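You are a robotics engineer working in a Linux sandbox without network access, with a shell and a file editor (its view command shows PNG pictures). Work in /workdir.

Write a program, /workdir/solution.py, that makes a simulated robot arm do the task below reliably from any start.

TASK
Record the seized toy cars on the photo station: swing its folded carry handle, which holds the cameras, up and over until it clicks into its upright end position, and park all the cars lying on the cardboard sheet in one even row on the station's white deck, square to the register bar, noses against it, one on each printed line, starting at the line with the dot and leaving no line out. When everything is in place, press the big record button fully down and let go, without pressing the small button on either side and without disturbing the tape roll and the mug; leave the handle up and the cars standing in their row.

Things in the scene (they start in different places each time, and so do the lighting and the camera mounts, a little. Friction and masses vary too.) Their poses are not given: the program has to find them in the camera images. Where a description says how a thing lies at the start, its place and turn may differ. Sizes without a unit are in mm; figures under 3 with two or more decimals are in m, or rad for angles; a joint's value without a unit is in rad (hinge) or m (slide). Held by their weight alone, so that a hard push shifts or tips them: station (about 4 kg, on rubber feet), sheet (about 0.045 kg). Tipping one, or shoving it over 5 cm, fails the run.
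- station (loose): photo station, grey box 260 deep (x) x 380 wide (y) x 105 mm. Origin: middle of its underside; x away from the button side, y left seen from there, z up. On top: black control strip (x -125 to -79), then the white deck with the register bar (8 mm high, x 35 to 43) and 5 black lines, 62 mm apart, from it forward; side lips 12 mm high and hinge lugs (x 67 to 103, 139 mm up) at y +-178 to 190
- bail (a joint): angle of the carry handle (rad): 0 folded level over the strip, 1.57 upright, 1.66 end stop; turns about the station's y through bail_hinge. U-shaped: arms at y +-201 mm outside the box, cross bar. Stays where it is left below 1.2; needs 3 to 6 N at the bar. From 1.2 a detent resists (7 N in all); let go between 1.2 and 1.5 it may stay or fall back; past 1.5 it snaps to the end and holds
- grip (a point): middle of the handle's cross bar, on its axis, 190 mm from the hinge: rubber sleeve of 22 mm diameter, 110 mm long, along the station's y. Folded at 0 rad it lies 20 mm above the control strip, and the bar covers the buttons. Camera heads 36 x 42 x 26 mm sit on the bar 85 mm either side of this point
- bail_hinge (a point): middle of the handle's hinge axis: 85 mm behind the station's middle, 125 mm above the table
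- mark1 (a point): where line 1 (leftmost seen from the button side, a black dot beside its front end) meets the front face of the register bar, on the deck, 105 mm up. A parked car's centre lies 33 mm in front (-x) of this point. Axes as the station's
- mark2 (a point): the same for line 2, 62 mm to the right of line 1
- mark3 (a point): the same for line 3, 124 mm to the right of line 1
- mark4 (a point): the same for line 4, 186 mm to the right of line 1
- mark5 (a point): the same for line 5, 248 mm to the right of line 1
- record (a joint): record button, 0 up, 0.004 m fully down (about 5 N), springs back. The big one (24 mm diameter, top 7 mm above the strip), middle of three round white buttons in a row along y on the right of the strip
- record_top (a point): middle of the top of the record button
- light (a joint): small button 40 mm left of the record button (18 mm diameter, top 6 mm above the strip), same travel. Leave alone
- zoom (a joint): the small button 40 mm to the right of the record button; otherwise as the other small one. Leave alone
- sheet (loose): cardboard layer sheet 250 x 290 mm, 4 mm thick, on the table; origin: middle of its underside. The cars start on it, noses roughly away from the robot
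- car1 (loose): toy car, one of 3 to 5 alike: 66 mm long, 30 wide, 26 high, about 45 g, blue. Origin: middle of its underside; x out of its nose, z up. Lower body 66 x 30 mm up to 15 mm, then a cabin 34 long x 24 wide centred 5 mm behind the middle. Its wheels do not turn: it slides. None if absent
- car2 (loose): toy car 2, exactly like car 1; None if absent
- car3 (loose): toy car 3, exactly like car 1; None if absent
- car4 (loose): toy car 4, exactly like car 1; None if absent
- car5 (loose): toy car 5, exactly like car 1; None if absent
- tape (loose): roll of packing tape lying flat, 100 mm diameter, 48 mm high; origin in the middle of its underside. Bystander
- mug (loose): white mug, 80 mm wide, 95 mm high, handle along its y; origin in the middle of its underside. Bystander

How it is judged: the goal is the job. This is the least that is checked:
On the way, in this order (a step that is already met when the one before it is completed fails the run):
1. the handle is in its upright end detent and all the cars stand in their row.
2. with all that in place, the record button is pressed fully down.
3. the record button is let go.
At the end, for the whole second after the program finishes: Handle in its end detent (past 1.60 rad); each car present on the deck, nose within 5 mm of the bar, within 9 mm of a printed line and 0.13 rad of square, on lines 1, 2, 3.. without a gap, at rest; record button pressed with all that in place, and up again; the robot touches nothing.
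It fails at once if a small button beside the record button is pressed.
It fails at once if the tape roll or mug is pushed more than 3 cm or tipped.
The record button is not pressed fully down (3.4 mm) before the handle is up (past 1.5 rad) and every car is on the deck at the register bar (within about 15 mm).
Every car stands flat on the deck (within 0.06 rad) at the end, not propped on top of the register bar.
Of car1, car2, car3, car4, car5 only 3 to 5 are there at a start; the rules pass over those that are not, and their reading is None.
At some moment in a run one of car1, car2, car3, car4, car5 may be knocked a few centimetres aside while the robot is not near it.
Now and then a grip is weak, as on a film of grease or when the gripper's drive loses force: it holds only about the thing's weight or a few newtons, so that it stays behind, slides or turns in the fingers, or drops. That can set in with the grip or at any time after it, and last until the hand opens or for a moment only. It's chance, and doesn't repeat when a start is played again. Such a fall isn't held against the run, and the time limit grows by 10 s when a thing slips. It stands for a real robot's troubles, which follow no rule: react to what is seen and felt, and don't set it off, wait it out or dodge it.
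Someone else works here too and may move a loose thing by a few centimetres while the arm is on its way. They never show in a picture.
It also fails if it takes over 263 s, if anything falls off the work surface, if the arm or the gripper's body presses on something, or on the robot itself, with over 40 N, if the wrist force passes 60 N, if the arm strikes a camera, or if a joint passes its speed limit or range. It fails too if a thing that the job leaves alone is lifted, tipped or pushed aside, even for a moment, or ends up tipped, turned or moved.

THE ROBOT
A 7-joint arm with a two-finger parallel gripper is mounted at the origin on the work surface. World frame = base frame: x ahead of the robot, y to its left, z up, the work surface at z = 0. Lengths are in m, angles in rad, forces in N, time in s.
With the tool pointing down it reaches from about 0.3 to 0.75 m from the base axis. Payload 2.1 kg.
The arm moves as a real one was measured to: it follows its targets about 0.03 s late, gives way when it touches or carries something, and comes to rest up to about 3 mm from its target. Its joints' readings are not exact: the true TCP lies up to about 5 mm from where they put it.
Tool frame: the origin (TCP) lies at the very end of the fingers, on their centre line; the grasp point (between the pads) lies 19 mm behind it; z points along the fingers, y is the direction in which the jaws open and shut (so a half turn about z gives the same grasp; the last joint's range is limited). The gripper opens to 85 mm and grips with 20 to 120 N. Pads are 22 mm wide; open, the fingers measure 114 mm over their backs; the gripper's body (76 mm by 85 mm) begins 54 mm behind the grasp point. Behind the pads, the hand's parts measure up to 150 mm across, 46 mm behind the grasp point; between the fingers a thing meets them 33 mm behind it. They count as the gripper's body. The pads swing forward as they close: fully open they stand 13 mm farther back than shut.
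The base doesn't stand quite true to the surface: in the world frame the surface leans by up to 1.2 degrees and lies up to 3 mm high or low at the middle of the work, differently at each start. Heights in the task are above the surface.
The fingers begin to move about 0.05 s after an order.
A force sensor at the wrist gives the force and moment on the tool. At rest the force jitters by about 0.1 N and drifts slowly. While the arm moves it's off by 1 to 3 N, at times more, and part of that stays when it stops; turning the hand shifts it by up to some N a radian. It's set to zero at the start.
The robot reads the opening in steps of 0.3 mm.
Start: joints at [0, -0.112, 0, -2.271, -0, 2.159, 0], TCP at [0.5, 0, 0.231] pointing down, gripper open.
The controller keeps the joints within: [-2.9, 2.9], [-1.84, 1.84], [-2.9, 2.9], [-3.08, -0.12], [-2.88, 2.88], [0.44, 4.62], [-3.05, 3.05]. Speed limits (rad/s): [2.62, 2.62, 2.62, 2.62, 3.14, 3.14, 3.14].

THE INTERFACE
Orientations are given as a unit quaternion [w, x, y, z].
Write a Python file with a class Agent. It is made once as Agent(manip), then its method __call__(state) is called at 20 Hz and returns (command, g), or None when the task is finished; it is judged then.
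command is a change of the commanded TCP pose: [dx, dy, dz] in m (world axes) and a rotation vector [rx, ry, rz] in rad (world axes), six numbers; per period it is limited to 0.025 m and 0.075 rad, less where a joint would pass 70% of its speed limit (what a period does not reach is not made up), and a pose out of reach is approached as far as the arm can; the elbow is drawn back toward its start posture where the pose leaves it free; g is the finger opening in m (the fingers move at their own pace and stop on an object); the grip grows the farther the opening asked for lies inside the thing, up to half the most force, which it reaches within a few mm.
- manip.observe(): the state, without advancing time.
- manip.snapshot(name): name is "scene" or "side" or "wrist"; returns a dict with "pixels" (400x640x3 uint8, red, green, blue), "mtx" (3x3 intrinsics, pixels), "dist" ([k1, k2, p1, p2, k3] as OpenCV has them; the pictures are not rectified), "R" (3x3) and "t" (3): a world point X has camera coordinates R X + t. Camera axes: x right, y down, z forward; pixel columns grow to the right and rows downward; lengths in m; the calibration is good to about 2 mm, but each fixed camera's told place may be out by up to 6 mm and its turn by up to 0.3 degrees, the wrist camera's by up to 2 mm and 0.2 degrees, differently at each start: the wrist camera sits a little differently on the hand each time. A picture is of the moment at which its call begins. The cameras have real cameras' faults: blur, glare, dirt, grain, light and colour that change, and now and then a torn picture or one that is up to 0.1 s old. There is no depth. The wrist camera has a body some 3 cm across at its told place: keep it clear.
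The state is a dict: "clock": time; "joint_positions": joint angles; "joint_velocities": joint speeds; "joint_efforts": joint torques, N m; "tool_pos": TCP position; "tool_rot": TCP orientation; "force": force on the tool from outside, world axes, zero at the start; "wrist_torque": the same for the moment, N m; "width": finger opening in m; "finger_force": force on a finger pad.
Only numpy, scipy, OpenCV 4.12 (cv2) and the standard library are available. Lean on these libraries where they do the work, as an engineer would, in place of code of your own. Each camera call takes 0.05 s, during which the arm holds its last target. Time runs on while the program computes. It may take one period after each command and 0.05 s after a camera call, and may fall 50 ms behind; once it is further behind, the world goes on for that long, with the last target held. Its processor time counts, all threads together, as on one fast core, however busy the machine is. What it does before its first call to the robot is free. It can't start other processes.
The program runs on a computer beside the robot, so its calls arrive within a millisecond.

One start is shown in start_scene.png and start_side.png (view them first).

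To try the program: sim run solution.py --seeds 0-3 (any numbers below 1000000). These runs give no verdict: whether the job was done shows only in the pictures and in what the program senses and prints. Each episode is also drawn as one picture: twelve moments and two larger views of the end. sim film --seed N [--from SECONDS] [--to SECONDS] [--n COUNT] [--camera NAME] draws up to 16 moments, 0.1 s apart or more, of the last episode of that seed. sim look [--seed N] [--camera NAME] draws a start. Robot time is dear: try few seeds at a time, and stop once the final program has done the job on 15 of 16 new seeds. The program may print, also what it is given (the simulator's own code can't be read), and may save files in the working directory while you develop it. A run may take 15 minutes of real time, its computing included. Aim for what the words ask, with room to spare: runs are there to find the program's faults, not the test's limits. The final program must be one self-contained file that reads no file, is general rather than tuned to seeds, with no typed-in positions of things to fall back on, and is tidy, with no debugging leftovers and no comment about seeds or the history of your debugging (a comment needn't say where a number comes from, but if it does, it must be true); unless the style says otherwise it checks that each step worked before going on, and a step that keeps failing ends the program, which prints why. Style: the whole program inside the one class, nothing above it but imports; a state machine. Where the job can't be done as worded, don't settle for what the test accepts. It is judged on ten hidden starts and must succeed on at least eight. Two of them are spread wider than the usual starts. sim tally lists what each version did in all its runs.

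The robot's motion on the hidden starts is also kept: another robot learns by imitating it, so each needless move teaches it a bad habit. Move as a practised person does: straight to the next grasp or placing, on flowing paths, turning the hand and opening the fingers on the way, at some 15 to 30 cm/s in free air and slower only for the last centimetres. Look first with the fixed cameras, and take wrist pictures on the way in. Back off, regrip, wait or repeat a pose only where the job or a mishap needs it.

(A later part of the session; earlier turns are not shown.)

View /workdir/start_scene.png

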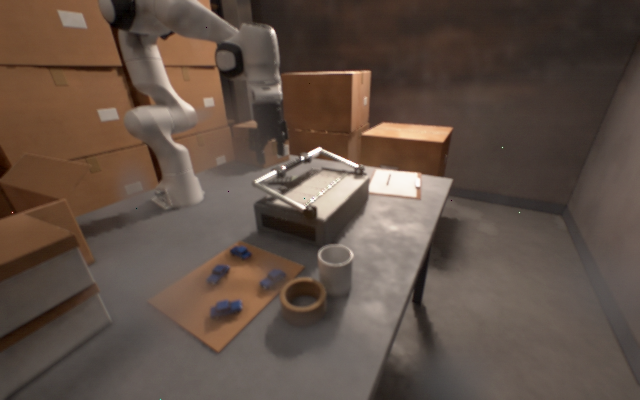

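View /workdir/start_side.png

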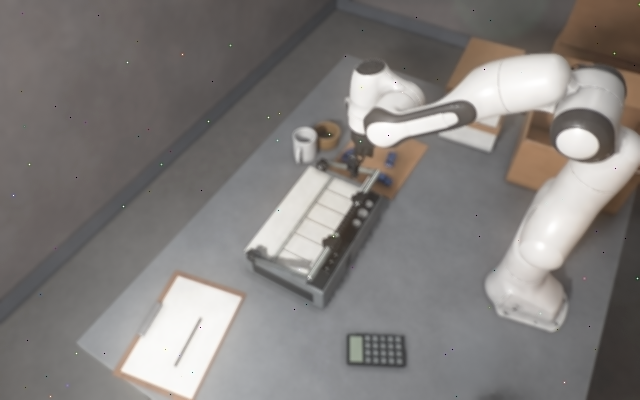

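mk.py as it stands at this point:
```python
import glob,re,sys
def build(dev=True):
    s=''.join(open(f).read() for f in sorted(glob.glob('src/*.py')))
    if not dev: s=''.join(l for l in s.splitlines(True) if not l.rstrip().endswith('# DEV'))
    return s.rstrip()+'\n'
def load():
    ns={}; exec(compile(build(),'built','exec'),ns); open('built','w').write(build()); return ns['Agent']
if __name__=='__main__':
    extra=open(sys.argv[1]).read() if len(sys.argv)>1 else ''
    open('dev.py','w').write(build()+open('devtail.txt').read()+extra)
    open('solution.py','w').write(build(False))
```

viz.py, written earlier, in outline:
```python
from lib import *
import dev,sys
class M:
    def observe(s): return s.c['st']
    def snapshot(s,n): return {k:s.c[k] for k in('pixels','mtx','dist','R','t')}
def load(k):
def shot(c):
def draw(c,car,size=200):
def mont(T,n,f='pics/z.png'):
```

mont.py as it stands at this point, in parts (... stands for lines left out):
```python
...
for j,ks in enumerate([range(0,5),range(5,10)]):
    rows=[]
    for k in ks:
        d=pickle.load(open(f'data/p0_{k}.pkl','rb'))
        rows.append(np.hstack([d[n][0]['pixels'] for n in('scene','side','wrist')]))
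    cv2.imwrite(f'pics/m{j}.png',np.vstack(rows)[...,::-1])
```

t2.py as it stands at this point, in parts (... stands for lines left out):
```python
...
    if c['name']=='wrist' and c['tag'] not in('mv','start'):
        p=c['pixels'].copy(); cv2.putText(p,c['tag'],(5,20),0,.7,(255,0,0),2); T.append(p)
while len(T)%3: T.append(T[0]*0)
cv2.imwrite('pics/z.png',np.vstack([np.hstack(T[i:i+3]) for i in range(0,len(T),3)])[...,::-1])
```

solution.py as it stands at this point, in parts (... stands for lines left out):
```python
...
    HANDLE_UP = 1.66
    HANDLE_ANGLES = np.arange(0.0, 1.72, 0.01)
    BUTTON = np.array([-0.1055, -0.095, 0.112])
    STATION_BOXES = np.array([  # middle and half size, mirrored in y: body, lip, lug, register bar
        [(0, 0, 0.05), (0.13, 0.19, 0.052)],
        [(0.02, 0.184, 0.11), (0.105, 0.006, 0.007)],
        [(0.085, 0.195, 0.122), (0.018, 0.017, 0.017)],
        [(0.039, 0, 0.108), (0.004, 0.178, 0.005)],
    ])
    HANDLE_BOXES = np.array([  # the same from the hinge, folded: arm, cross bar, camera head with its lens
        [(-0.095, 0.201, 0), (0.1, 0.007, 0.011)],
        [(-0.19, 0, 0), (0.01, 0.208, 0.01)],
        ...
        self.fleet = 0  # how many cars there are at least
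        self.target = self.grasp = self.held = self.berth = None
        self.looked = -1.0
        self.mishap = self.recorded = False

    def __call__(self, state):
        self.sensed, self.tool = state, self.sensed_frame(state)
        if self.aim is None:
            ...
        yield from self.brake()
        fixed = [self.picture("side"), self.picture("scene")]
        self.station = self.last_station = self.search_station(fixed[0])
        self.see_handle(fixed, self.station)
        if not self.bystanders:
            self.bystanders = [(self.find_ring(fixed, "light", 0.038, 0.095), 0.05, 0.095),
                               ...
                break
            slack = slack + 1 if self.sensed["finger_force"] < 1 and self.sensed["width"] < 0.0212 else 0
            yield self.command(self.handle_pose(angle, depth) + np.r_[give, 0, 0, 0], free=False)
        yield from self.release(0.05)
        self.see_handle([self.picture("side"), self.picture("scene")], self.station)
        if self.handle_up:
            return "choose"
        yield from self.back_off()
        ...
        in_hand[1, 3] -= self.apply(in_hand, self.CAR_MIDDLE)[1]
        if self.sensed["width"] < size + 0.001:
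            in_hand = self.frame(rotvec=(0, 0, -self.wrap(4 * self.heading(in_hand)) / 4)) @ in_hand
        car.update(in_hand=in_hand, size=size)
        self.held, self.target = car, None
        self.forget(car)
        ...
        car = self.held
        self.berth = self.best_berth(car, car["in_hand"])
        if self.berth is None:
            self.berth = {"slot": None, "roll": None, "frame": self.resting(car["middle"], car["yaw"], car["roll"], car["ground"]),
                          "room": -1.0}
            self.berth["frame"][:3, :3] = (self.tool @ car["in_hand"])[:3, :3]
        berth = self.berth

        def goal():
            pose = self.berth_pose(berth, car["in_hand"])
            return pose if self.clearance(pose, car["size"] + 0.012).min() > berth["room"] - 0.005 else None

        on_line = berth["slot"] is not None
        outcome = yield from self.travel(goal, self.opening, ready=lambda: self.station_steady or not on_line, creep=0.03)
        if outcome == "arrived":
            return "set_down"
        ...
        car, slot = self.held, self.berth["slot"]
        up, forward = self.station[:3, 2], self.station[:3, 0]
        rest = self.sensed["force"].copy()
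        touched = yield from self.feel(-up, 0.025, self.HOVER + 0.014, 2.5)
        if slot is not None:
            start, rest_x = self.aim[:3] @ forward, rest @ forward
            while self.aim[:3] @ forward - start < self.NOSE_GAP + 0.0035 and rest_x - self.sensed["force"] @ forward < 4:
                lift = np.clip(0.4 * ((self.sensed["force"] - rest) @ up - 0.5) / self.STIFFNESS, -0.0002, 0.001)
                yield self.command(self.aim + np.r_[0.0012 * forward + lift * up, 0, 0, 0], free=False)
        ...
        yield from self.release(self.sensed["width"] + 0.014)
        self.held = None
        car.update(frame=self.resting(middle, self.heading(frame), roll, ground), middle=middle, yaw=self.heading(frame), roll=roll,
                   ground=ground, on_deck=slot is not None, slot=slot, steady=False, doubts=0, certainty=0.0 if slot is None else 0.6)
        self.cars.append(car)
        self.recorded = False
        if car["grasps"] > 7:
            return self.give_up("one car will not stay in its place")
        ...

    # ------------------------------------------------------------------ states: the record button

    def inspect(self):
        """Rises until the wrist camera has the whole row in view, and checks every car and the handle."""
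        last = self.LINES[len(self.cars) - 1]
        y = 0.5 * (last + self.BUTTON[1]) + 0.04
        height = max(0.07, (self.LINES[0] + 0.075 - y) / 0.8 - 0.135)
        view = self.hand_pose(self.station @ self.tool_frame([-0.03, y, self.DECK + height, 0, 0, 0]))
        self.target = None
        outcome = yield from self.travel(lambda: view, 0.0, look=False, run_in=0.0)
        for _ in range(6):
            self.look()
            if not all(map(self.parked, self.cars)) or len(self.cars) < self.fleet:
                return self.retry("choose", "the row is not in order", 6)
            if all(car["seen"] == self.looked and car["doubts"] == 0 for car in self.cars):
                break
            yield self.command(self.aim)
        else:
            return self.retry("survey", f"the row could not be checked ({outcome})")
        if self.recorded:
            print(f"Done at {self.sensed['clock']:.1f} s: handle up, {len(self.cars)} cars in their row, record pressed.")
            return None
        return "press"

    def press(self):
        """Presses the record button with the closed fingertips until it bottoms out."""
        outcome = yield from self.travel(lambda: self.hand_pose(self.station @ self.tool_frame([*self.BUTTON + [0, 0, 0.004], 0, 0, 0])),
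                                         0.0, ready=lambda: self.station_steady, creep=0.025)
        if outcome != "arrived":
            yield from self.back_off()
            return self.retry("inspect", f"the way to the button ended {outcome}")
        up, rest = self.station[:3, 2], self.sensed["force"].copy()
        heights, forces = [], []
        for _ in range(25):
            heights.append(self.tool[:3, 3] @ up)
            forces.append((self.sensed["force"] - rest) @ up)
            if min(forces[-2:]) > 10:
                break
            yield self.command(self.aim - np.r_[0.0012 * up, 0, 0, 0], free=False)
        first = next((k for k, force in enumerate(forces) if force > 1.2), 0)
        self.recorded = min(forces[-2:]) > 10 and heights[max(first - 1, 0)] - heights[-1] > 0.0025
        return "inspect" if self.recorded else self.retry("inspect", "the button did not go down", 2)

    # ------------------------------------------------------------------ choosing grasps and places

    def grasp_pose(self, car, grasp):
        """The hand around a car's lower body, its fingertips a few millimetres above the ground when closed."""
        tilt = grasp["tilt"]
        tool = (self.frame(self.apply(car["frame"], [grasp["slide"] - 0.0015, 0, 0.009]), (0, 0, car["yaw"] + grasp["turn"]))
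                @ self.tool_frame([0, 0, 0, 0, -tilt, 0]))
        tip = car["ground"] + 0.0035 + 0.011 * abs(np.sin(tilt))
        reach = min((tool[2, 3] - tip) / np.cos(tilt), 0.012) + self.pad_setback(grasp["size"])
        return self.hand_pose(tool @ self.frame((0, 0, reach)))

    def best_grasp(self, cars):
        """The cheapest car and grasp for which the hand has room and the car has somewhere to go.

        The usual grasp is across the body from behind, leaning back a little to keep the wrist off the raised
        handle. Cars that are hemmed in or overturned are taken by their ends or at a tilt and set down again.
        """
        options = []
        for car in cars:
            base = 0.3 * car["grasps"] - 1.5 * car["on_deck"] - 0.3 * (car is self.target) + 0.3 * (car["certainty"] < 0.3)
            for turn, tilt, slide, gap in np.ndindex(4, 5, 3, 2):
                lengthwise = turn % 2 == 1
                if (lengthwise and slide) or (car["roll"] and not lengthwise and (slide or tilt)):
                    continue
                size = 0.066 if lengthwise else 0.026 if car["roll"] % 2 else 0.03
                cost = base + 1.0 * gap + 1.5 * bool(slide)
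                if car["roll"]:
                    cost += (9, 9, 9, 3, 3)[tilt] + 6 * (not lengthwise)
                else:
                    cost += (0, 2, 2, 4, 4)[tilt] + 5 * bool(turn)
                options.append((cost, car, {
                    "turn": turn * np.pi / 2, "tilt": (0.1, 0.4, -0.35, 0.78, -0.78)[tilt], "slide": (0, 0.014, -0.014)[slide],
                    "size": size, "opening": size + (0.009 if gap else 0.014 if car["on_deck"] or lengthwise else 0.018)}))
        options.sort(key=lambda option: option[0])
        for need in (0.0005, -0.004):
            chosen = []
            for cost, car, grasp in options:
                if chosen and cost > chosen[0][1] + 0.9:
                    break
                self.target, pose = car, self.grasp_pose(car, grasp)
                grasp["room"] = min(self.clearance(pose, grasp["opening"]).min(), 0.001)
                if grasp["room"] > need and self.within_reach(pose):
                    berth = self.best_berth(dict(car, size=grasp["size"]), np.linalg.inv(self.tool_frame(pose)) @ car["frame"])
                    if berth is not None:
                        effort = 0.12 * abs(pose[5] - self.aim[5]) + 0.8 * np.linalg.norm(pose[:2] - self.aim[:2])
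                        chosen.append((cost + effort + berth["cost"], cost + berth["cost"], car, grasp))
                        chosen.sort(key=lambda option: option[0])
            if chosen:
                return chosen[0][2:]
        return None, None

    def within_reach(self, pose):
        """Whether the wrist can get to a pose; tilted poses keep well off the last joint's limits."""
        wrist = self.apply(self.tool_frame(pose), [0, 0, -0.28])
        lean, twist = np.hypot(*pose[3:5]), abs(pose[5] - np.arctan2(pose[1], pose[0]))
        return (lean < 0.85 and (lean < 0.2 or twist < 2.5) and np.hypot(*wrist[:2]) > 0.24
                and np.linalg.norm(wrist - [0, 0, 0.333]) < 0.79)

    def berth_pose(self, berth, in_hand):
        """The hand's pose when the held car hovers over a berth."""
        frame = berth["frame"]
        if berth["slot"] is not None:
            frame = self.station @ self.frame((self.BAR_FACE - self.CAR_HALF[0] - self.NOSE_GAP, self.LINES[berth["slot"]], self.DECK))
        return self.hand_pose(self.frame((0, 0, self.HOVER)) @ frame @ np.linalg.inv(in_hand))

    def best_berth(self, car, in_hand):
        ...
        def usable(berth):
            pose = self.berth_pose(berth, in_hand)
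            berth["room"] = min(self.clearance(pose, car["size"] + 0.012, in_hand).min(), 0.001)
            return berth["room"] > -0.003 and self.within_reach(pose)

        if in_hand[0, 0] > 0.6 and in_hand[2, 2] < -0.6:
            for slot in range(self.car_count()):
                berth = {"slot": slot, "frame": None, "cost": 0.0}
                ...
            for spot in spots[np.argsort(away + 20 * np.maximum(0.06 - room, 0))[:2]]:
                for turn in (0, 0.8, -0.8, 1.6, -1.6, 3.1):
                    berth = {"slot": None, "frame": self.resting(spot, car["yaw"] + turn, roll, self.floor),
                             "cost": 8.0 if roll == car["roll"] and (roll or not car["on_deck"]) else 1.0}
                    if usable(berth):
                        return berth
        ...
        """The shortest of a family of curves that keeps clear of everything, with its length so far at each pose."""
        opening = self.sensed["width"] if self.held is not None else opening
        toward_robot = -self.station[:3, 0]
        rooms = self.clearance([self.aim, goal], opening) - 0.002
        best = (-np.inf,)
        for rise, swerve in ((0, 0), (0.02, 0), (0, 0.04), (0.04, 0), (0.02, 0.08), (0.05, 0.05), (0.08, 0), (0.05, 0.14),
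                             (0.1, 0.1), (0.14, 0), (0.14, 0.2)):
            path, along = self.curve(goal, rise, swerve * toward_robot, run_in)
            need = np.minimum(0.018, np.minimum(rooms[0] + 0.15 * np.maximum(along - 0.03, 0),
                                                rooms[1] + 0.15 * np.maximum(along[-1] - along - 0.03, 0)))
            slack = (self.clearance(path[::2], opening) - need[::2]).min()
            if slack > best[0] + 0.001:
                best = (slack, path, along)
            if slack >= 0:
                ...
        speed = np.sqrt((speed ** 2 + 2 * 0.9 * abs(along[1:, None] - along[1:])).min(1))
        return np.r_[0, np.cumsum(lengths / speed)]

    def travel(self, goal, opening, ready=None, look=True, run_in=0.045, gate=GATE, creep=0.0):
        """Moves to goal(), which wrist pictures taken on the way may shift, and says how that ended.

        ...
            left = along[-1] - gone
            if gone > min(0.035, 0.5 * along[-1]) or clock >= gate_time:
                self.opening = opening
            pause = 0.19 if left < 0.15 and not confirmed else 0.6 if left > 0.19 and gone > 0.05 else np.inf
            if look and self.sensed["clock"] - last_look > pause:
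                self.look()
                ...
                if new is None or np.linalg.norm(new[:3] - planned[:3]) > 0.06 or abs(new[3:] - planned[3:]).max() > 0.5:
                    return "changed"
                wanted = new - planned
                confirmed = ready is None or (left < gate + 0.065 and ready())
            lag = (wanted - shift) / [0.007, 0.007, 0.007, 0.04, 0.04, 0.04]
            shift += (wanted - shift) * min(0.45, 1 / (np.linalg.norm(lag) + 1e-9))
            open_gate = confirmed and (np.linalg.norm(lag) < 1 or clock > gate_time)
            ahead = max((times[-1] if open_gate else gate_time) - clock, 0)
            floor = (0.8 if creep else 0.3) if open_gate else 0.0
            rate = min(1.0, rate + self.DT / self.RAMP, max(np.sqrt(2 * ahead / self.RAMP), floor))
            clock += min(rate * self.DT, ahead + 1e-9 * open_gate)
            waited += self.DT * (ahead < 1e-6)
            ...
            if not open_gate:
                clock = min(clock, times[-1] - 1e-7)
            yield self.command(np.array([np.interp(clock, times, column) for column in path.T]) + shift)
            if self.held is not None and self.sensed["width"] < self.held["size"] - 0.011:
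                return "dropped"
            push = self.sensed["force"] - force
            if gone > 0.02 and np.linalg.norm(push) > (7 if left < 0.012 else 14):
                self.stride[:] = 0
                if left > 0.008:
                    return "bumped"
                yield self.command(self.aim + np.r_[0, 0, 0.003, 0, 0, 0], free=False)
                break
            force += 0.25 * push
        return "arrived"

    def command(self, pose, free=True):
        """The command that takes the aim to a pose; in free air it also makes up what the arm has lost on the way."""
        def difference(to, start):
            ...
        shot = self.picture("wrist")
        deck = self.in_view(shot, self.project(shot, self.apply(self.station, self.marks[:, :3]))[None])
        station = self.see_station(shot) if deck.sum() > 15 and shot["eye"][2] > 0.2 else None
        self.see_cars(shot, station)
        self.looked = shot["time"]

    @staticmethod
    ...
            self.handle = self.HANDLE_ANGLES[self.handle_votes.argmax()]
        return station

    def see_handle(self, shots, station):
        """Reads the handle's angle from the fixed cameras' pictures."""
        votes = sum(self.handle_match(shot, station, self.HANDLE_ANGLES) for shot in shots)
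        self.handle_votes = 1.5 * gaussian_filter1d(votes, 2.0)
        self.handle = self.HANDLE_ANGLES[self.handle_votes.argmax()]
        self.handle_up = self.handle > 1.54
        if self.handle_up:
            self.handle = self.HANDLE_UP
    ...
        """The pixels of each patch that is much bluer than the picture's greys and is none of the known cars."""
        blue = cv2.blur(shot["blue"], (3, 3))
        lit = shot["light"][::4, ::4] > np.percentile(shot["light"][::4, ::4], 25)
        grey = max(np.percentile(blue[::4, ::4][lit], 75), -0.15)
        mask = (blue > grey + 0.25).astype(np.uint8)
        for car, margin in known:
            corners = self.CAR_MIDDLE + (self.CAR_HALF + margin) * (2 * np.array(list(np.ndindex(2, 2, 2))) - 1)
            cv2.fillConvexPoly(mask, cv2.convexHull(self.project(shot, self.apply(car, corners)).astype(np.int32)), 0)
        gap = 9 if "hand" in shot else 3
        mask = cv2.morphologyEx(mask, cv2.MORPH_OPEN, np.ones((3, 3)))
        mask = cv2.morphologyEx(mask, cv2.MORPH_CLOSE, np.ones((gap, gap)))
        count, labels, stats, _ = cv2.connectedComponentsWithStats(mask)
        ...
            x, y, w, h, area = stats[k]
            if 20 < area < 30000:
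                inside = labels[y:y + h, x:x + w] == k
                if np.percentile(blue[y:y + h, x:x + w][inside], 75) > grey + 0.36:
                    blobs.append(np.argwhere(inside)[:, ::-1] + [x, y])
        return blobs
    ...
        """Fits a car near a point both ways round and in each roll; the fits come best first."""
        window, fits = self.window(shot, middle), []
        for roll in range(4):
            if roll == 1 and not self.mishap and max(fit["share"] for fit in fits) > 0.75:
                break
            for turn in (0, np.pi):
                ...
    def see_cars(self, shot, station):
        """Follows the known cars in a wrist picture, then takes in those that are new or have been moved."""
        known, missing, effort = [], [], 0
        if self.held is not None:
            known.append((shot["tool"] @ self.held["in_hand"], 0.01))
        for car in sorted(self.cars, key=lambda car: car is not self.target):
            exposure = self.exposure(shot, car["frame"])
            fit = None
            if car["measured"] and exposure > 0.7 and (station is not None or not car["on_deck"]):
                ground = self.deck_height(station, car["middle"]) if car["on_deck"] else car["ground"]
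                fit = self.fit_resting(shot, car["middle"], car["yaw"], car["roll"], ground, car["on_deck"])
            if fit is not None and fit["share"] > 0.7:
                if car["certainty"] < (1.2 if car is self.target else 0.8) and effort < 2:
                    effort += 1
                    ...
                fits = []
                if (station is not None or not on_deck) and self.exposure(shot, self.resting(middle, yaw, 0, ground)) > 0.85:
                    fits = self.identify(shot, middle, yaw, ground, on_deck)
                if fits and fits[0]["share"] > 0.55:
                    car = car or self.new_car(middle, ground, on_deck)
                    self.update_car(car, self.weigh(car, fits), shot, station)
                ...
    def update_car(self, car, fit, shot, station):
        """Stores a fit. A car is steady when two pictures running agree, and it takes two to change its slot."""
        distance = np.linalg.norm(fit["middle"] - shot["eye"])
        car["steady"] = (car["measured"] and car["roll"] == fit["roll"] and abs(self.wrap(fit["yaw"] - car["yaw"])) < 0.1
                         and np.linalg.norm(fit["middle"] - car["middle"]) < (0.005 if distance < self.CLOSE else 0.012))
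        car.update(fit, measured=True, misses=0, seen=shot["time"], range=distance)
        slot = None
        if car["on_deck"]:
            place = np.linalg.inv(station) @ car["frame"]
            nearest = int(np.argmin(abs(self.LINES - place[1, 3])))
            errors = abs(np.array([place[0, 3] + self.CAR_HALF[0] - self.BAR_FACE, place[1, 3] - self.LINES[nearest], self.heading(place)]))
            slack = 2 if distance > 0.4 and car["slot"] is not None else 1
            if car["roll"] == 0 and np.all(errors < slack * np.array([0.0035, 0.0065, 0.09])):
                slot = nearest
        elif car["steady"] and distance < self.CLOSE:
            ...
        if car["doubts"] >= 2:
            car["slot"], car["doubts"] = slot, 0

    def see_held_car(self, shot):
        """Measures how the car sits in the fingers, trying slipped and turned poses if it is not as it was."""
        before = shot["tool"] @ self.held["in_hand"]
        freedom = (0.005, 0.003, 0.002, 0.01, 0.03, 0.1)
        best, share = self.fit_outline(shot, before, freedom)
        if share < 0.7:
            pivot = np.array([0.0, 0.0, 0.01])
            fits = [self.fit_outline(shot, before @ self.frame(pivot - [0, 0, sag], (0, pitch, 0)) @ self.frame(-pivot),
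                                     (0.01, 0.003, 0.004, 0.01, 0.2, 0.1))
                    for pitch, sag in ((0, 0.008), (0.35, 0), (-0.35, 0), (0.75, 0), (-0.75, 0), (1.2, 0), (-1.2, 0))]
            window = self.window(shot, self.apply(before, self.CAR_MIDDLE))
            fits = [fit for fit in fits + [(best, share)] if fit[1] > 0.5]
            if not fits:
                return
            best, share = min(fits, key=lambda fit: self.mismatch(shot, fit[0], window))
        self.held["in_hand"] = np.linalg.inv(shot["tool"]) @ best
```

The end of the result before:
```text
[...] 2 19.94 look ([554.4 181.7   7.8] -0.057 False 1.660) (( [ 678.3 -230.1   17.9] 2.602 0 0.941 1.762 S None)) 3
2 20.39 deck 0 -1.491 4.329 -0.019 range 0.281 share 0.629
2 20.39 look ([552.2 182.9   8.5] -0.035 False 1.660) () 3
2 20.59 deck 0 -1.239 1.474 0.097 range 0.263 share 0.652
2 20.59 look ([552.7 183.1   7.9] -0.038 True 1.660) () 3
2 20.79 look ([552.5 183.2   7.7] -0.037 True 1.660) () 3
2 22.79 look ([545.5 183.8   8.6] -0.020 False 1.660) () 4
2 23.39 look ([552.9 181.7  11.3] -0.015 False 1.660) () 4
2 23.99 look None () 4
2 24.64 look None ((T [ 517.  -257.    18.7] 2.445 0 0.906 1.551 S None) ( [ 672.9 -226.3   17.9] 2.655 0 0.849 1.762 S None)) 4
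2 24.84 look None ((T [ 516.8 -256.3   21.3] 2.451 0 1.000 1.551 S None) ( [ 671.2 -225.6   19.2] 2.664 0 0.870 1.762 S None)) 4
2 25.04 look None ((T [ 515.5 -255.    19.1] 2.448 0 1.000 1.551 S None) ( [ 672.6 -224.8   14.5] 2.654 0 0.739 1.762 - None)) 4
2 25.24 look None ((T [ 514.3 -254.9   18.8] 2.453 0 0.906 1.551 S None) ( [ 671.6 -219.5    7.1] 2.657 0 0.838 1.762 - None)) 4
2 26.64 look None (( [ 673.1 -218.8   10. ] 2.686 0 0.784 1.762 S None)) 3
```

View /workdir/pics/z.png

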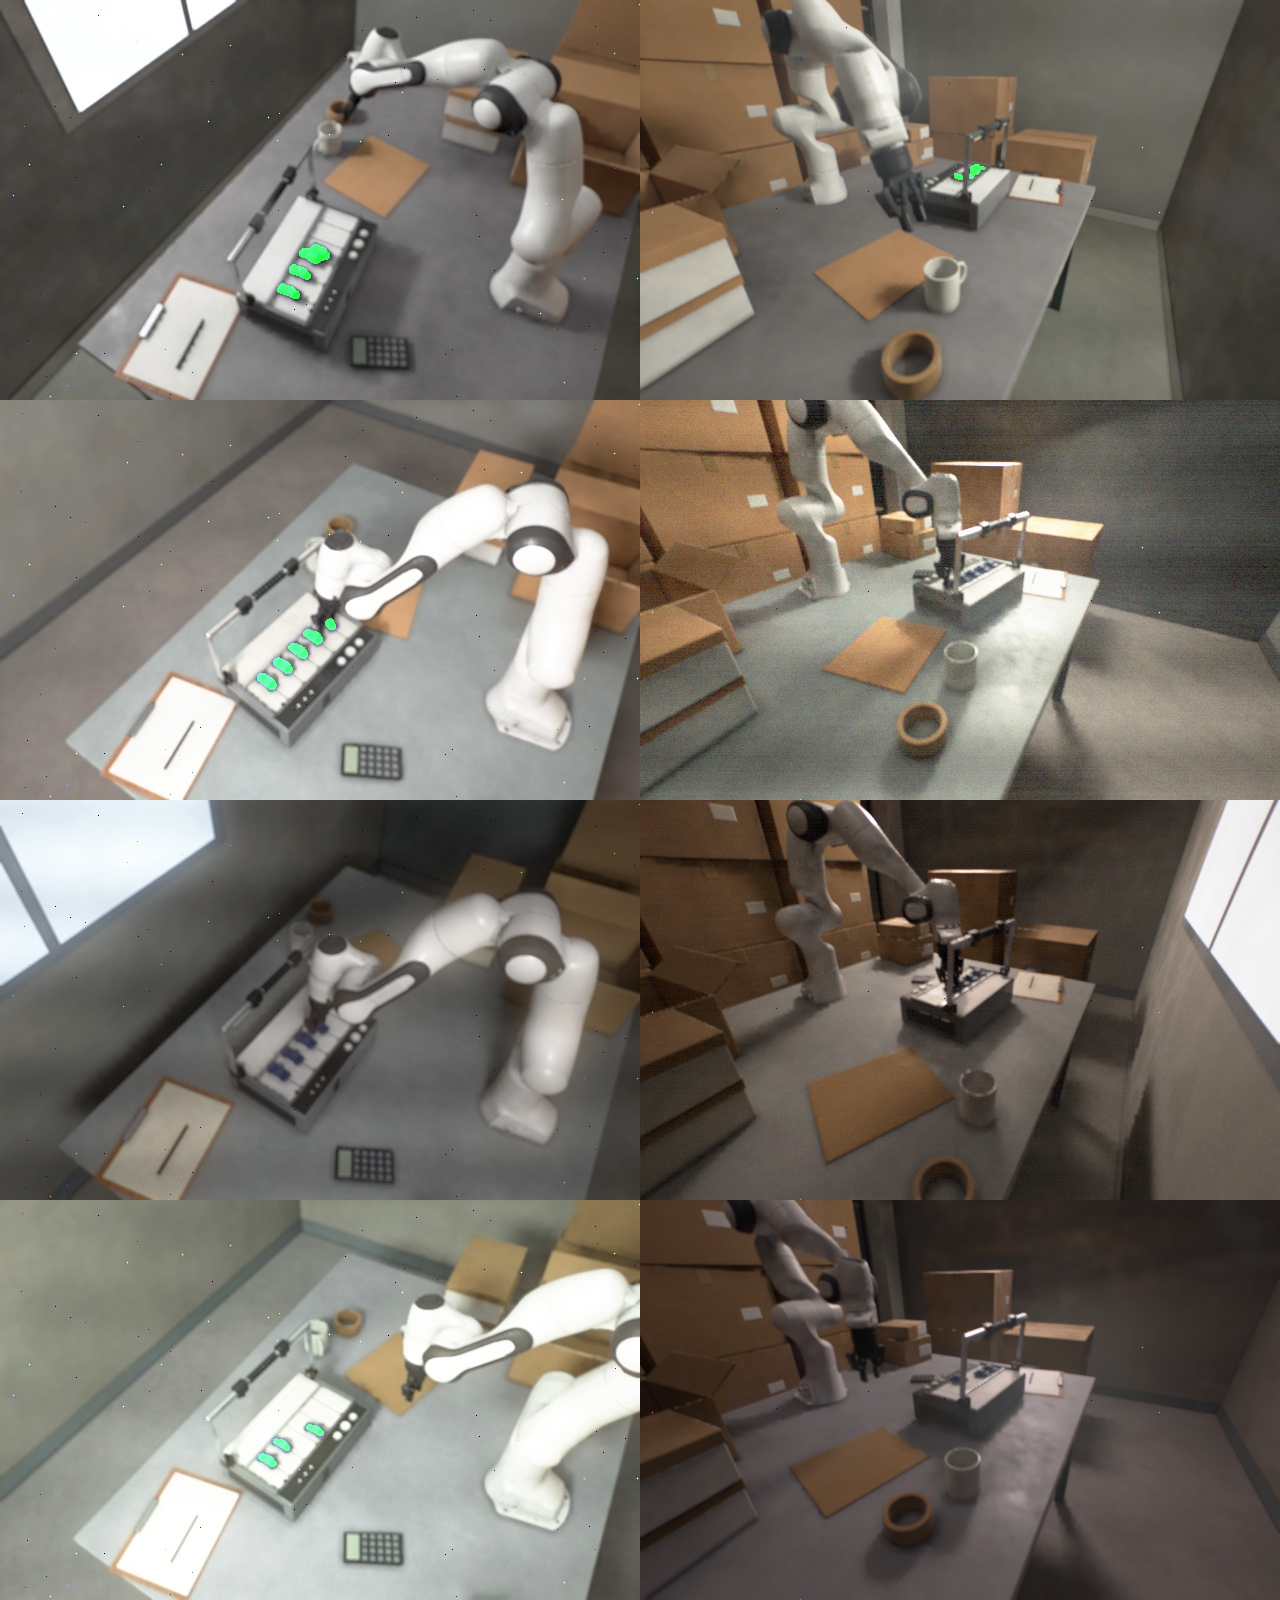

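```bash
cd /workdir; cat > ed.py <<'E'
def sub(f,*pairs):
    f='src/'+{'a':'a_head','b':'b_states','c':'c_motion','d':'d_geom','e':'e_station','f':'f_cars'}[f]+'.py'; s=open(f).read()
    for p in pairs:
        if len(p)==2:
            assert s.count(p[0])==1,(s.count(p[0]),p[0]); s=s.replace(*p)
        else:
            assert s.count(p[0])==1,(s.count(p[0]),p[0]); i=s.index(p[0]); j=s.index(p[1],i) if p[1] else len(s); s=s[:i]+p[2]+s[j:]
    open(f,'w').write(s)
E
python3 - <<'E'
from ed import sub
sub('a',("body, lip, lug, register bar","body, lip, lug, register bar, buttons with a margin"),
("(0.004, 0.178, 0.005)],\n","(0.004, 0.178, 0.005)],\n        [(-0.1055, 0.095, 0.106), (0.016, 0.056, 0.01)],\n"))
sub('c',
('    def grasp_pose(','    def within_reach','''    def grasp_pose(self, car, grasp):
        """The hand around a car, its fingertips a few millimetres above what lies under them when closed."""
        tilt = grasp["tilt"]
        tool = self.frame(self.apply(car["frame"], grasp["point"]), (0, 0, car["yaw"] + grasp["turn"]))
        tool = tool @ self.tool_frame([0, 0, 0, 0, -tilt, 0])
        tip = car["ground"] + grasp["tip"] + 0.011 * abs(np.sin(tilt))
        reach = min((tool[2, 3] - tip) / np.cos(tilt), 0.012) + self.pad_setback(grasp["size"])
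        return self.hand_pose(tool @ self.frame((0, 0, reach)))

    def grasp_options(self, car):
        """(cost, grasp) for the ways of taking a car.

        The usual grasp is across the body from behind, leaning back a little to keep the wrist off the raised
        handle. A car that is hemmed in is taken by its cabin or at a tilt, an overturned one by its ends.
        """
        across, along, tilts = (0, np.pi), (np.pi / 2, -np.pi / 2), (0.1, 0.4, -0.35, 0.78, -0.78)
        if car["roll"]:
            ways = [(3 if abs(tilt) > 0.7 else 9, turn, tilt, (0, 0, 0.009), 0.066, 0.003) for turn in along for tilt in tilts]
            ways += [(12, turn, 0.0, self.CAR_MIDDLE, 0.026 if car["roll"] % 2 else 0.03, 0.003) for turn in across]
        else:
            ways = [(5 * bool(turn) + cost + 2.5 * bool(slide), turn, tilt, (slide - 0.0015, 0, 0.009), 0.03, 0.003)
                    for turn in across for cost, tilt in zip((0, 3, 3, 5, 5), tilts) for slide in (0, 0.014, -0.014)]
            ways += [(cost, turn, tilt, (-0.005, 0, 0.021), 0.034, 0.0165)
                     for turn in along for cost, tilt in ((2, 0.0), (6, 0.45), (6, -0.45))]
            ways += [(8, turn, tilt, (0, 0, 0.009), 0.066, 0.003) for turn in along for tilt in tilts]
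        return [(cost + extra, {"turn": turn, "tilt": tilt, "point": point, "size": size, "tip": tip, "opening": size + gap})
                for cost, turn, tilt, point, size, tip in ways
                for extra, gap in ((0, 0.014 if car["on_deck"] or size > 0.05 else 0.018), (1.5, 0.009))]

    def best_grasp(self, cars):
        """The cheapest car and grasp for which the hand has room and the car has somewhere to go."""
        options = [(cost + 0.3 * (car["grasps"] - (car is self.target) + (car["certainty"] < 0.3)) - 2.5 * car["on_deck"], car, grasp)
                   for car in cars for cost, grasp in self.grasp_options(car)]
        options.sort(key=lambda option: option[0])
        for need in (0.0005, -0.003):
            best, bound = None, np.inf
            for cost, car, grasp in options:
                if cost > bound:
                    break
                self.target, pose = car, self.grasp_pose(car, grasp)
                grasp["room"] = min(self.clearance(pose, grasp["opening"]).min(), 0.001)
                if grasp["room"] > need and self.within_reach(pose):
                    berth = self.best_berth(dict(car, size=grasp["size"]), np.linalg.inv(self.tool_frame(pose)) @ car["frame"])
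                    effort = 0.12 * abs(pose[5] - self.aim[5]) + 0.8 * np.linalg.norm(pose[:2] - self.aim[:2])
                    if berth is not None and cost + berth["cost"] + effort < bound:
                        best, bound = (car, grasp), cost + berth["cost"] + effort
            if best:
                return best
        return None, None

'''),
('''        return self.hand_pose(self.frame((0, 0, self.HOVER)) @ frame @ np.linalg.inv(in_hand))''','''        return self.hand_pose(self.frame((0, 0, hover)) @ frame @ np.linalg.inv(in_hand))'''),
('def berth_pose(self, berth, in_hand):','def berth_pose(self, berth, in_hand, hover=HOVER):'),
('''            return berth["room"] > -0.003 and''','''            return berth["room"] > -0.001 and'''),
('if in_hand[0, 0] > 0.6 and in_hand[2, 2] < -0.6:','if in_hand[0, 0] > -0.3 and in_hand[2, 2] < -0.6 and car["roll"] == 0:'),
('''"cost": 8.0 if roll == car["roll"] and (roll or not car["on_deck"]) else 1.0}''','''"cost": 1.0 if roll != car["roll"] else 8.0 if roll else 3.0}'''),
('''        rooms = self.clearance([self.aim, goal], opening) - 0.002
''','''        rooms = np.r_[self.clearance(self.aim, self.sensed["width"]), self.clearance(goal, opening)] - 0.002
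'''),
('''            slack = (self.clearance(path[::2], opening) - need[::2]).min()
''','''            checked = np.flatnonzero(along > min(0.035, 0.5 * along[-1]))[::2]
            slack = (self.clearance(path[checked], opening) - need[checked]).min()
'''),
('''            if gone > 0.02 and np.linalg.norm(push) > (7 if left < 0.012 else 14):''','''            if gone > min(0.02, 0.5 * along[-1]) and np.linalg.norm(push) > (7 if left < 0.03 else 14):'''),
('''                if left > 0.008:
''','''                if left > (0.008 if self.held is None else 0.025):
'''),
('''                confirmed = ready is None or (left < gate + 0.065 and ready())
''','''                confirmed = ready is None or (left < gate + 0.065 and ready())
            if self.held is not None and self.feel_slip():
                if self.sensed["width"] < self.held["size"] - 0.011:
                    return "dropped"
                new = goal()
                wanted = wanted if new is None else new - planned
'''),
('''            if self.held is not None and self.sensed["width"] < self.held["size"] - 0.011:
                return "dropped"
            push''','''            push'''),
('''    def command(self''','''    def feel_slip(self):
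        """Whether the fingers' opening or force shows that the held car has moved in them; if so, that is noted."""
        slipped = abs(self.sensed["width"] - self.held["width"]) > 0.0015 or self.sensed["finger_force"] < 20
        self.held["slipped"] |= slipped
        return slipped

    def command(self'''),
('floor = (0.8 if creep else 0.3)','floor = (0.5 if creep else 0.3)'),
('gate=GATE, creep=0.0)','gate=GATE, creep=False)'),
)
sub('b',
('''        yield from self.release(0.05)
        self.see_handle([self.picture("side"), self.picture("scene")], self.station)
''','''        carried = angle >= end and self.sensed["finger_force"] > 5
        yield from self.release(0.05)
        self.see_handle([self.picture("side"), self.picture("scene")], self.station, 1.45 if carried else 1.55)
'''),
("self.see_handle(fixed, self.station)","self.see_handle(fixed, self.station, 1.45 if self.handle_up else 1.55)"),
('car.update(in_hand=in_hand, size=size)','car.update(in_hand=in_hand, size=size, width=self.sensed["width"], slipped=False, turned=None)'),
('''            self.berth = {"slot": None, "roll": None, "frame"''','''            self.berth = {"slot": None, "frame"'''),
('''            pose = self.berth_pose(berth, car["in_hand"])
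''','''            pose = self.berth_pose(berth, car["in_hand"], 0.02 if car["slipped"] else self.HOVER)
'''),
("or not on_line, creep=0.03)","or not on_line, creep=True)"),
("touched = yield from self.feel(-up, 0.025, self.HOVER + 0.014, 2.5)","touched = yield from self.feel(-up, 0.022, 0.035 if car[\"slipped\"] else 0.018, 2.5)"),
("self.NOSE_GAP + 0.0035 and rest_x - self.sensed[\"force\"] @ forward < 4","self.NOSE_GAP + 0.006 and rest_x - self.sensed[\"force\"] @ forward < 3.5"),
("certainty=0.0 if slot is None else 0.6)","certainty=0.0 if slot is None else 0.7,\n                   base=self.station)"),
("    def inspect(self):",None,'''    def inspect(self):
        """Rises on the way to the button until the wrist camera has seen every car in its place."""
        y = 0.5 * (self.LINES[len(self.cars) - 1] + self.BUTTON[1]) + 0.035
        height = max(0.09, (self.LINES[0] + 0.08 - y) / 0.8 - 0.13)
        view = self.hand_pose(self.station @ self.tool_frame([-0.008, y, self.DECK + height, 0, 0, 0]))
        self.target, since = None, self.looked

        def in_order():
            return all(map(self.parked, self.cars)) and len(self.cars) >= self.fleet

        def checked():
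            return all(car["seen"] > since and car["doubts"] == 0 for car in self.cars)

        outcome = yield from self.travel(lambda: view if in_order() and not checked() else None, 0.0, ready=lambda: False,
                                         run_in=0.0, gate=0.0, near=0.07)
        if not in_order():
            return self.retry("choose", "the row is not in order", 6)
        if outcome != "changed" and any(car["doubts"] for car in self.cars):
            return self.retry("survey", "the row could not be checked")
        return "finish" if self.recorded else "press"

    def press(self):
        """Presses the record button with the closed fingertips until it bottoms out."""
        def goal():
            if all(map(self.parked, self.cars)):
                return self.hand_pose(self.station @ self.tool_frame([*self.BUTTON + [0, 0, 0.003], 0, 0, 0]))

        outcome = yield from self.travel(goal, 0.0, ready=lambda: self.station_steady)
        if outcome == "changed":
            return self.retry("choose", "the row is not in order", 6)
        if outcome != "arrived":
            yield from self.back_off()
            return self.retry("survey", f"the way to the button ended {outcome}")
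        if self.row_disturbed():
            return "inspect"
        up, rest = self.station[:3, 2], self.sensed["force"].copy()
        heights, forces = [], []
        for _ in range(25):
            heights.append(self.tool[:3, 3] @ up)
            forces.append((self.sensed["force"] - rest) @ up)
            self.note('press', self.apply(np.linalg.inv(self.station), self.tool[:3, 3]) * 1e3, forces[-1], level=2)  # DEV
            if min(forces[-2:]) > 10:
                break
            yield self.command(self.aim - np.r_[(0.0012 if forces[-1] < 10 else 0.0) * up, 0, 0, 0], free=False)
        first = next((k for k, force in enumerate(forces) if force > 1.5), 0)
        self.recorded = min(forces[-2:]) > 10 and heights[max(first - 1, 0)] - heights[-1] > 0.0025
        yield from self.back_off()
        if not self.recorded:
            return self.retry("inspect", "the button did not go down", 2)
        return "inspect" if self.row_disturbed() else "finish"

    def finish(self):
        yield from self.brake()
        print(f"Done at {self.sensed['clock']:.1f} s: handle up, {len(self.cars)} cars in their row, record pressed.")

'''),
('''        self.recorded = False
        if car''','''        self.recorded, self.false_alarm = False, None
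        if car'''),
("        self.mishap = self.recorded = False\n","        self.mishap = self.recorded = False\n        self.false_alarm = None  # the slots that looked empty from the side although the wrist camera found them in order\n"),
)
sub('c',("gate=GATE, creep=False)","gate=GATE, near=0.15, creep=False)"),("pause = 0.19 if left < 0.15 and not confirmed else 0.6 if left > 0.19 and","pause = 0.19 if left < near and not confirmed else 0.6 if left > near + 0.04 and"))
sub('e',("def see_handle(self, shots, station):","def see_handle(self, shots, station, upright):"),("the fixed cameras' pictures.\"\"\"","the fixed cameras' pictures; beyond `upright` it is in its detent.\"\"\""),("self.handle > 1.54","self.handle > upright"))
sub('d',('''        self.see_cars(shot, station)
''','''        if self.held is not None:
            self.see_held_car(shot)
        self.see_cars(shot, station)
'''))
sub('f',
('''        grey = max(np.percentile(blue[::4, ::4][lit], 75), -0.15)
        mask = (blue > grey + 0.25).astype(np.uint8)
''','''        share, margin, gap = (75, 0.25, 9) if "hand" in shot else (55, 0.17, 3)
        grey = max(np.percentile(blue[::4, ::4][lit], share), -0.15)
        mask = (blue > grey + margin).astype(np.uint8)
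'''),
('''        for car, margin in known:
            corners = self.CAR_MIDDLE + (self.CAR_HALF + margin)''','''        for car, border in known:
            corners = self.CAR_MIDDLE + (self.CAR_HALF + border)'''),
('''        gap = 9 if "hand" in shot else 3
''',''),("> grey + 0.36:","> grey + 1.45 * margin:"),
('''                ground = self.deck_height(station, car["middle"]) if car["on_deck"] else car["ground"]
                fit = self.fit_resting(shot, car["middle"], car["yaw"], car["roll"], ground, car["on_deck"])
''','''                moved = station @ np.linalg.inv(car["base"]) if car["on_deck"] else np.eye(4)
                middle = self.apply(moved, car["middle"])
                ground = self.deck_height(station, middle) if car["on_deck"] else car["ground"]
                fit = self.fit_resting(shot, middle, car["yaw"] + self.heading(moved), car["roll"], ground, car["on_deck"])
'''),
('fit["share"] > 0.7:','fit["share"] > 0.75:'),('fits[0]["share"] > 0.55','fits[0]["share"] > 0.65'),("for fit in fits) > 0.75:","for fit in fits) > 0.85:"),
('''        car["steady"] = (car["measured"]''','''        slot = None
''','''        change = fit["middle"] - car["middle"]
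        sight = (fit["middle"] - shot["eye"]) / distance
        depth = change @ sight
        car["steady"] = (car["measured"] and car["roll"] == fit["roll"] and abs(self.wrap(fit["yaw"] - car["yaw"])) < 0.1
                         and np.linalg.norm(change - depth * sight) < (0.004 if distance < self.CLOSE else 0.01) and abs(depth) < 0.009)
        if car["steady"] and not fit["on_deck"] and car["range"] < self.CLOSE:
            back = -0.45 * depth * sight
            fit = dict(fit, frame=self.frame(back) @ fit["frame"], middle=fit["middle"] + back, ground=fit["ground"] + back[2])
        car.update(fit, measured=True, misses=0, seen=shot["time"], range=distance, base=station)
'''),
("np.array([0.0035, 0.0065, 0.09])","np.array([0.004, 0.007, 0.1])"),
('    def see_held_car(',None,'''    def see_held_car(self, shot):
        """Checks how the car sits in the fingers; a turn that two pictures running show is taken over."""
        car = self.held
        before = shot["tool"] @ car["in_hand"]
        frame, share = self.fit_outline(shot, before, (0.005, 0.003, 0.005, 0.01, 0.1, 0.1))
        earlier, car["turned"] = car["turned"], None
        if car["size"] != 0.03 or (share > 0.6 and abs((np.linalg.inv(before) @ frame)[2, 0]) < 0.17):
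            return
        pivot = np.array([0.0, 0.0, 0.012])
        window = self.window(shot, self.apply(before, self.CAR_MIDDLE))
        fits = [self.fit_outline(shot, before @ self.frame(pivot - [0, 0, 0.004], (0, pitch, 0)) @ self.frame(-pivot),
                                 (0.006, 0.002, 0.006, 0.01, 0.2, 0.03)) for pitch in (0.3, -0.3, 0.65, -0.65, 1.0, -1.0)]
        best, best_share = max(fits, key=lambda fit: fit[1])
        turn = Rotation.from_matrix((np.linalg.inv(before) @ best)[:3, :3]).magnitude()
        self.note('in hand', share, best_share, turn, self.mismatch(shot, best, window) - self.mismatch(shot, frame, window))  # DEV
        if turn > 0.17 and best_share > max(share, 0.7) - 0.02 and self.mismatch(shot, best, window) < self.mismatch(shot, before, window):
            car["turned"] = np.linalg.inv(shot["tool"]) @ best
            if earlier is not None and abs(earlier - car["turned"]).max() < 0.15:
                car.update(in_hand=car["turned"], turned=None, slipped=True)

    def row_disturbed(self):
        """Whether the side camera shows bare deck where a parked car should be, unless that has proved false before."""
        shot = self.picture("side")
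        tops = np.array([(x, y, 0.016) for x in np.linspace(-0.025, 0.025, 6) for y in (-0.005, 0.005)])
        points = self.apply(self.station, tops + np.array([(0.002, y, self.DECK) for y in self.LINES[:len(self.cars)]])[:, None])
        shifts = np.mgrid[-7:8, -7:8].reshape(2, -1).T
        warm = self.sample(shot["warm"], self.project(shot, points) + shifts[:, None, None])
        bare = self.apply(self.station, [(x, y, self.DECK) for x in (0.07, 0.1) for y in self.LINES])
        deck = np.percentile(self.sample(shot["warm"], self.project(shot, bare)[None]), 70)
        warm = warm[np.minimum(warm, deck).mean((1, 2)).argmin()]
        empty = np.flatnonzero((warm > 0.4 * np.median(warm) + 0.6 * deck).mean(1) > 0.2).tolist()
        self.note('row', empty, ((warm - np.median(warm)) / (deck - np.median(warm))).max(1))  # DEV
        alarm, self.false_alarm = bool(empty) and empty != self.false_alarm, empty
        return alarm

'''))
E
python3 mk.py; cat > t15.py <<'E'
from viz import *
for k in range(10):
    d=pickle.load(open(f'data/p0_{k}.pkl','rb')); a.manip.c=dict(d['side'][0],st=d['st']); a.sensed=d['st']; a.handle=None; a.station=a.search_station(a.picture('side')); o=[]
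    for n in('side','scene'):
      for i in range(3):
        a.cars=[]; a.sight_cars(shot(dict(d[n][i],st=d['st'],name=n))); o.append(len(a.cars))
    print(k,o)
for k in range(4):
    log,pics=load(k); a.station=[c for c in pics if c.get('station') is not None][-1]['station']
    for c in pics:
        if c['name']!='wrist' and c['time']>3:
            a.cars=[]; a.sight_cars(shot(c)); print(k,c['name'],round(c['time'],1),[(np.round(x['middle'][:2],2).tolist(),int(x['on_deck'])) for x in a.cars])
log,pics=load(3); n=0
for c in pics:
    if any(not x['measured'] for x in c.get('cars',[])): print(c['time']); cv2.imwrite('pics/z.png',overlay(c)[...,::-1]); break
E
python3 t15.py
```

View /workdir/pics/z.png

```text
0 [4, 4, 4, 5, 5, 5]
1 [4, 4, 4, 4, 4, 4]
2 [3, 3, 3, 3, 3, 3]
3 [3, 3, 3, 4, 4, 4]
4 [3, 3, 3, 4, 4, 4]
5 [3, 3, 3, 5, 5, 5]
6 [1, 1, 1, 3, 3, 3]
7 [3, 3, 2, 3, 3, 3]
8 [2, 2, 2, 3, 3, 3]
9 [3, 3, 3, 4, 4, 4]
0 side 5.1 [([0.56, -0.28], 0)]
0 scene 5.2 [([0.51, -0.16], 0), ([0.62, -0.17], 0), ([0.48, -0.27], 0), ([0.57, -0.29], 0)]
0 side 56.2 [([0.51, 0.25], 1), ([0.51, 0.32], 1), ([0.51, 0.38], 1)]
0 scene 56.2 [([0.53, 0.32], 1), ([0.51, 0.22], 1)]
0 side 76.8 [([0.52, 0.19], 1), ([0.52, 0.26], 1), ([0.51, 0.32], 1), ([0.51, 0.38], 1)]
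0 scene 76.9 [([0.53, 0.32], 1), ([0.53, 0.21], 1)]
1 side 5.2 [([0.46, -0.14], 0), ([0.46, -0.04], 0)]
1 scene 5.2 [([0.45, -0.04], 0), ([0.46, -0.14], 0), ([0.57, -0.09], 0), ([0.57, -0.2], 0), ([0.46, -0.27], 0)]
1 side 45.7 [([0.52, 0.13], 1), ([0.54, 0.19], 1), ([0.54, 0.25], 1), ([0.55, 0.31], 1), ([0.56, 0.37], 1)]
1 scene 45.8 []
1 side 66.8 [([0.54, 0.37], 1)]
1 scene 66.8 [([0.56, 0.32], 1)]
2 side 4.8 []
2 scene 4.9 [([0.56, -0.27], 0), ([0.5, -0.32], 0), ([0.61, -0.38], 0)]
2 side 38.6 [([0.53, 0.13], 1), ([0.55, 0.19], 1), ([0.55, 0.25], 1), ([0.55, 0.31], 1)]
2 scene 38.6 []
2 side 41.0 [([0.55, 0.13], 1), ([0.55, 0.19], 1), ([0.55, 0.25], 1), ([0.55, 0.31], 1)]
2 scene 41.1 []
2 side 42.8 [([0.55, 0.13], 1), ([0.55, 0.19], 1), ([0.55, 0.25], 1), ([0.55, 0.31], 1)]
2 scene 42.9 []
2 side 43.0 [([0.55, 0.13], 1), ([0.55, 0.19], 1), ([0.55, 0.25], 1), ([0.55, 0.31], 1)]
2 scene 43.0 []
2 side 44.7 [([0.55, 0.13], 1), ([0.55, 0.19], 1), ([0.55, 0.25], 1), ([0.55, 0.31], 1)]
2 scene 44.8 []
3 side 5.1 [([0.47, -0.14], 0)]
3 scene 5.2 [([0.47, -0.15], 0), ([0.54, -0.21], 0), ([0.5, -0.31], 0)]
3 side 33.8 [([0.53, 0.19], 1), ([0.58, 0.28], 1), ([0.59, 0.34], 1)]
3 scene 33.8 [([0.52, 0.18], 1)]
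3 side 39.6 [([0.56, 0.22], 1), ([0.59, 0.28], 1), ([0.59, 0.34], 1)]
3 scene 39.7 []
3 side 45.2 [([0.58, 0.21], 1), ([0.58, 0.28], 1), ([0.59, 0.34], 1)]
3 scene 45.2 []
26.05
```

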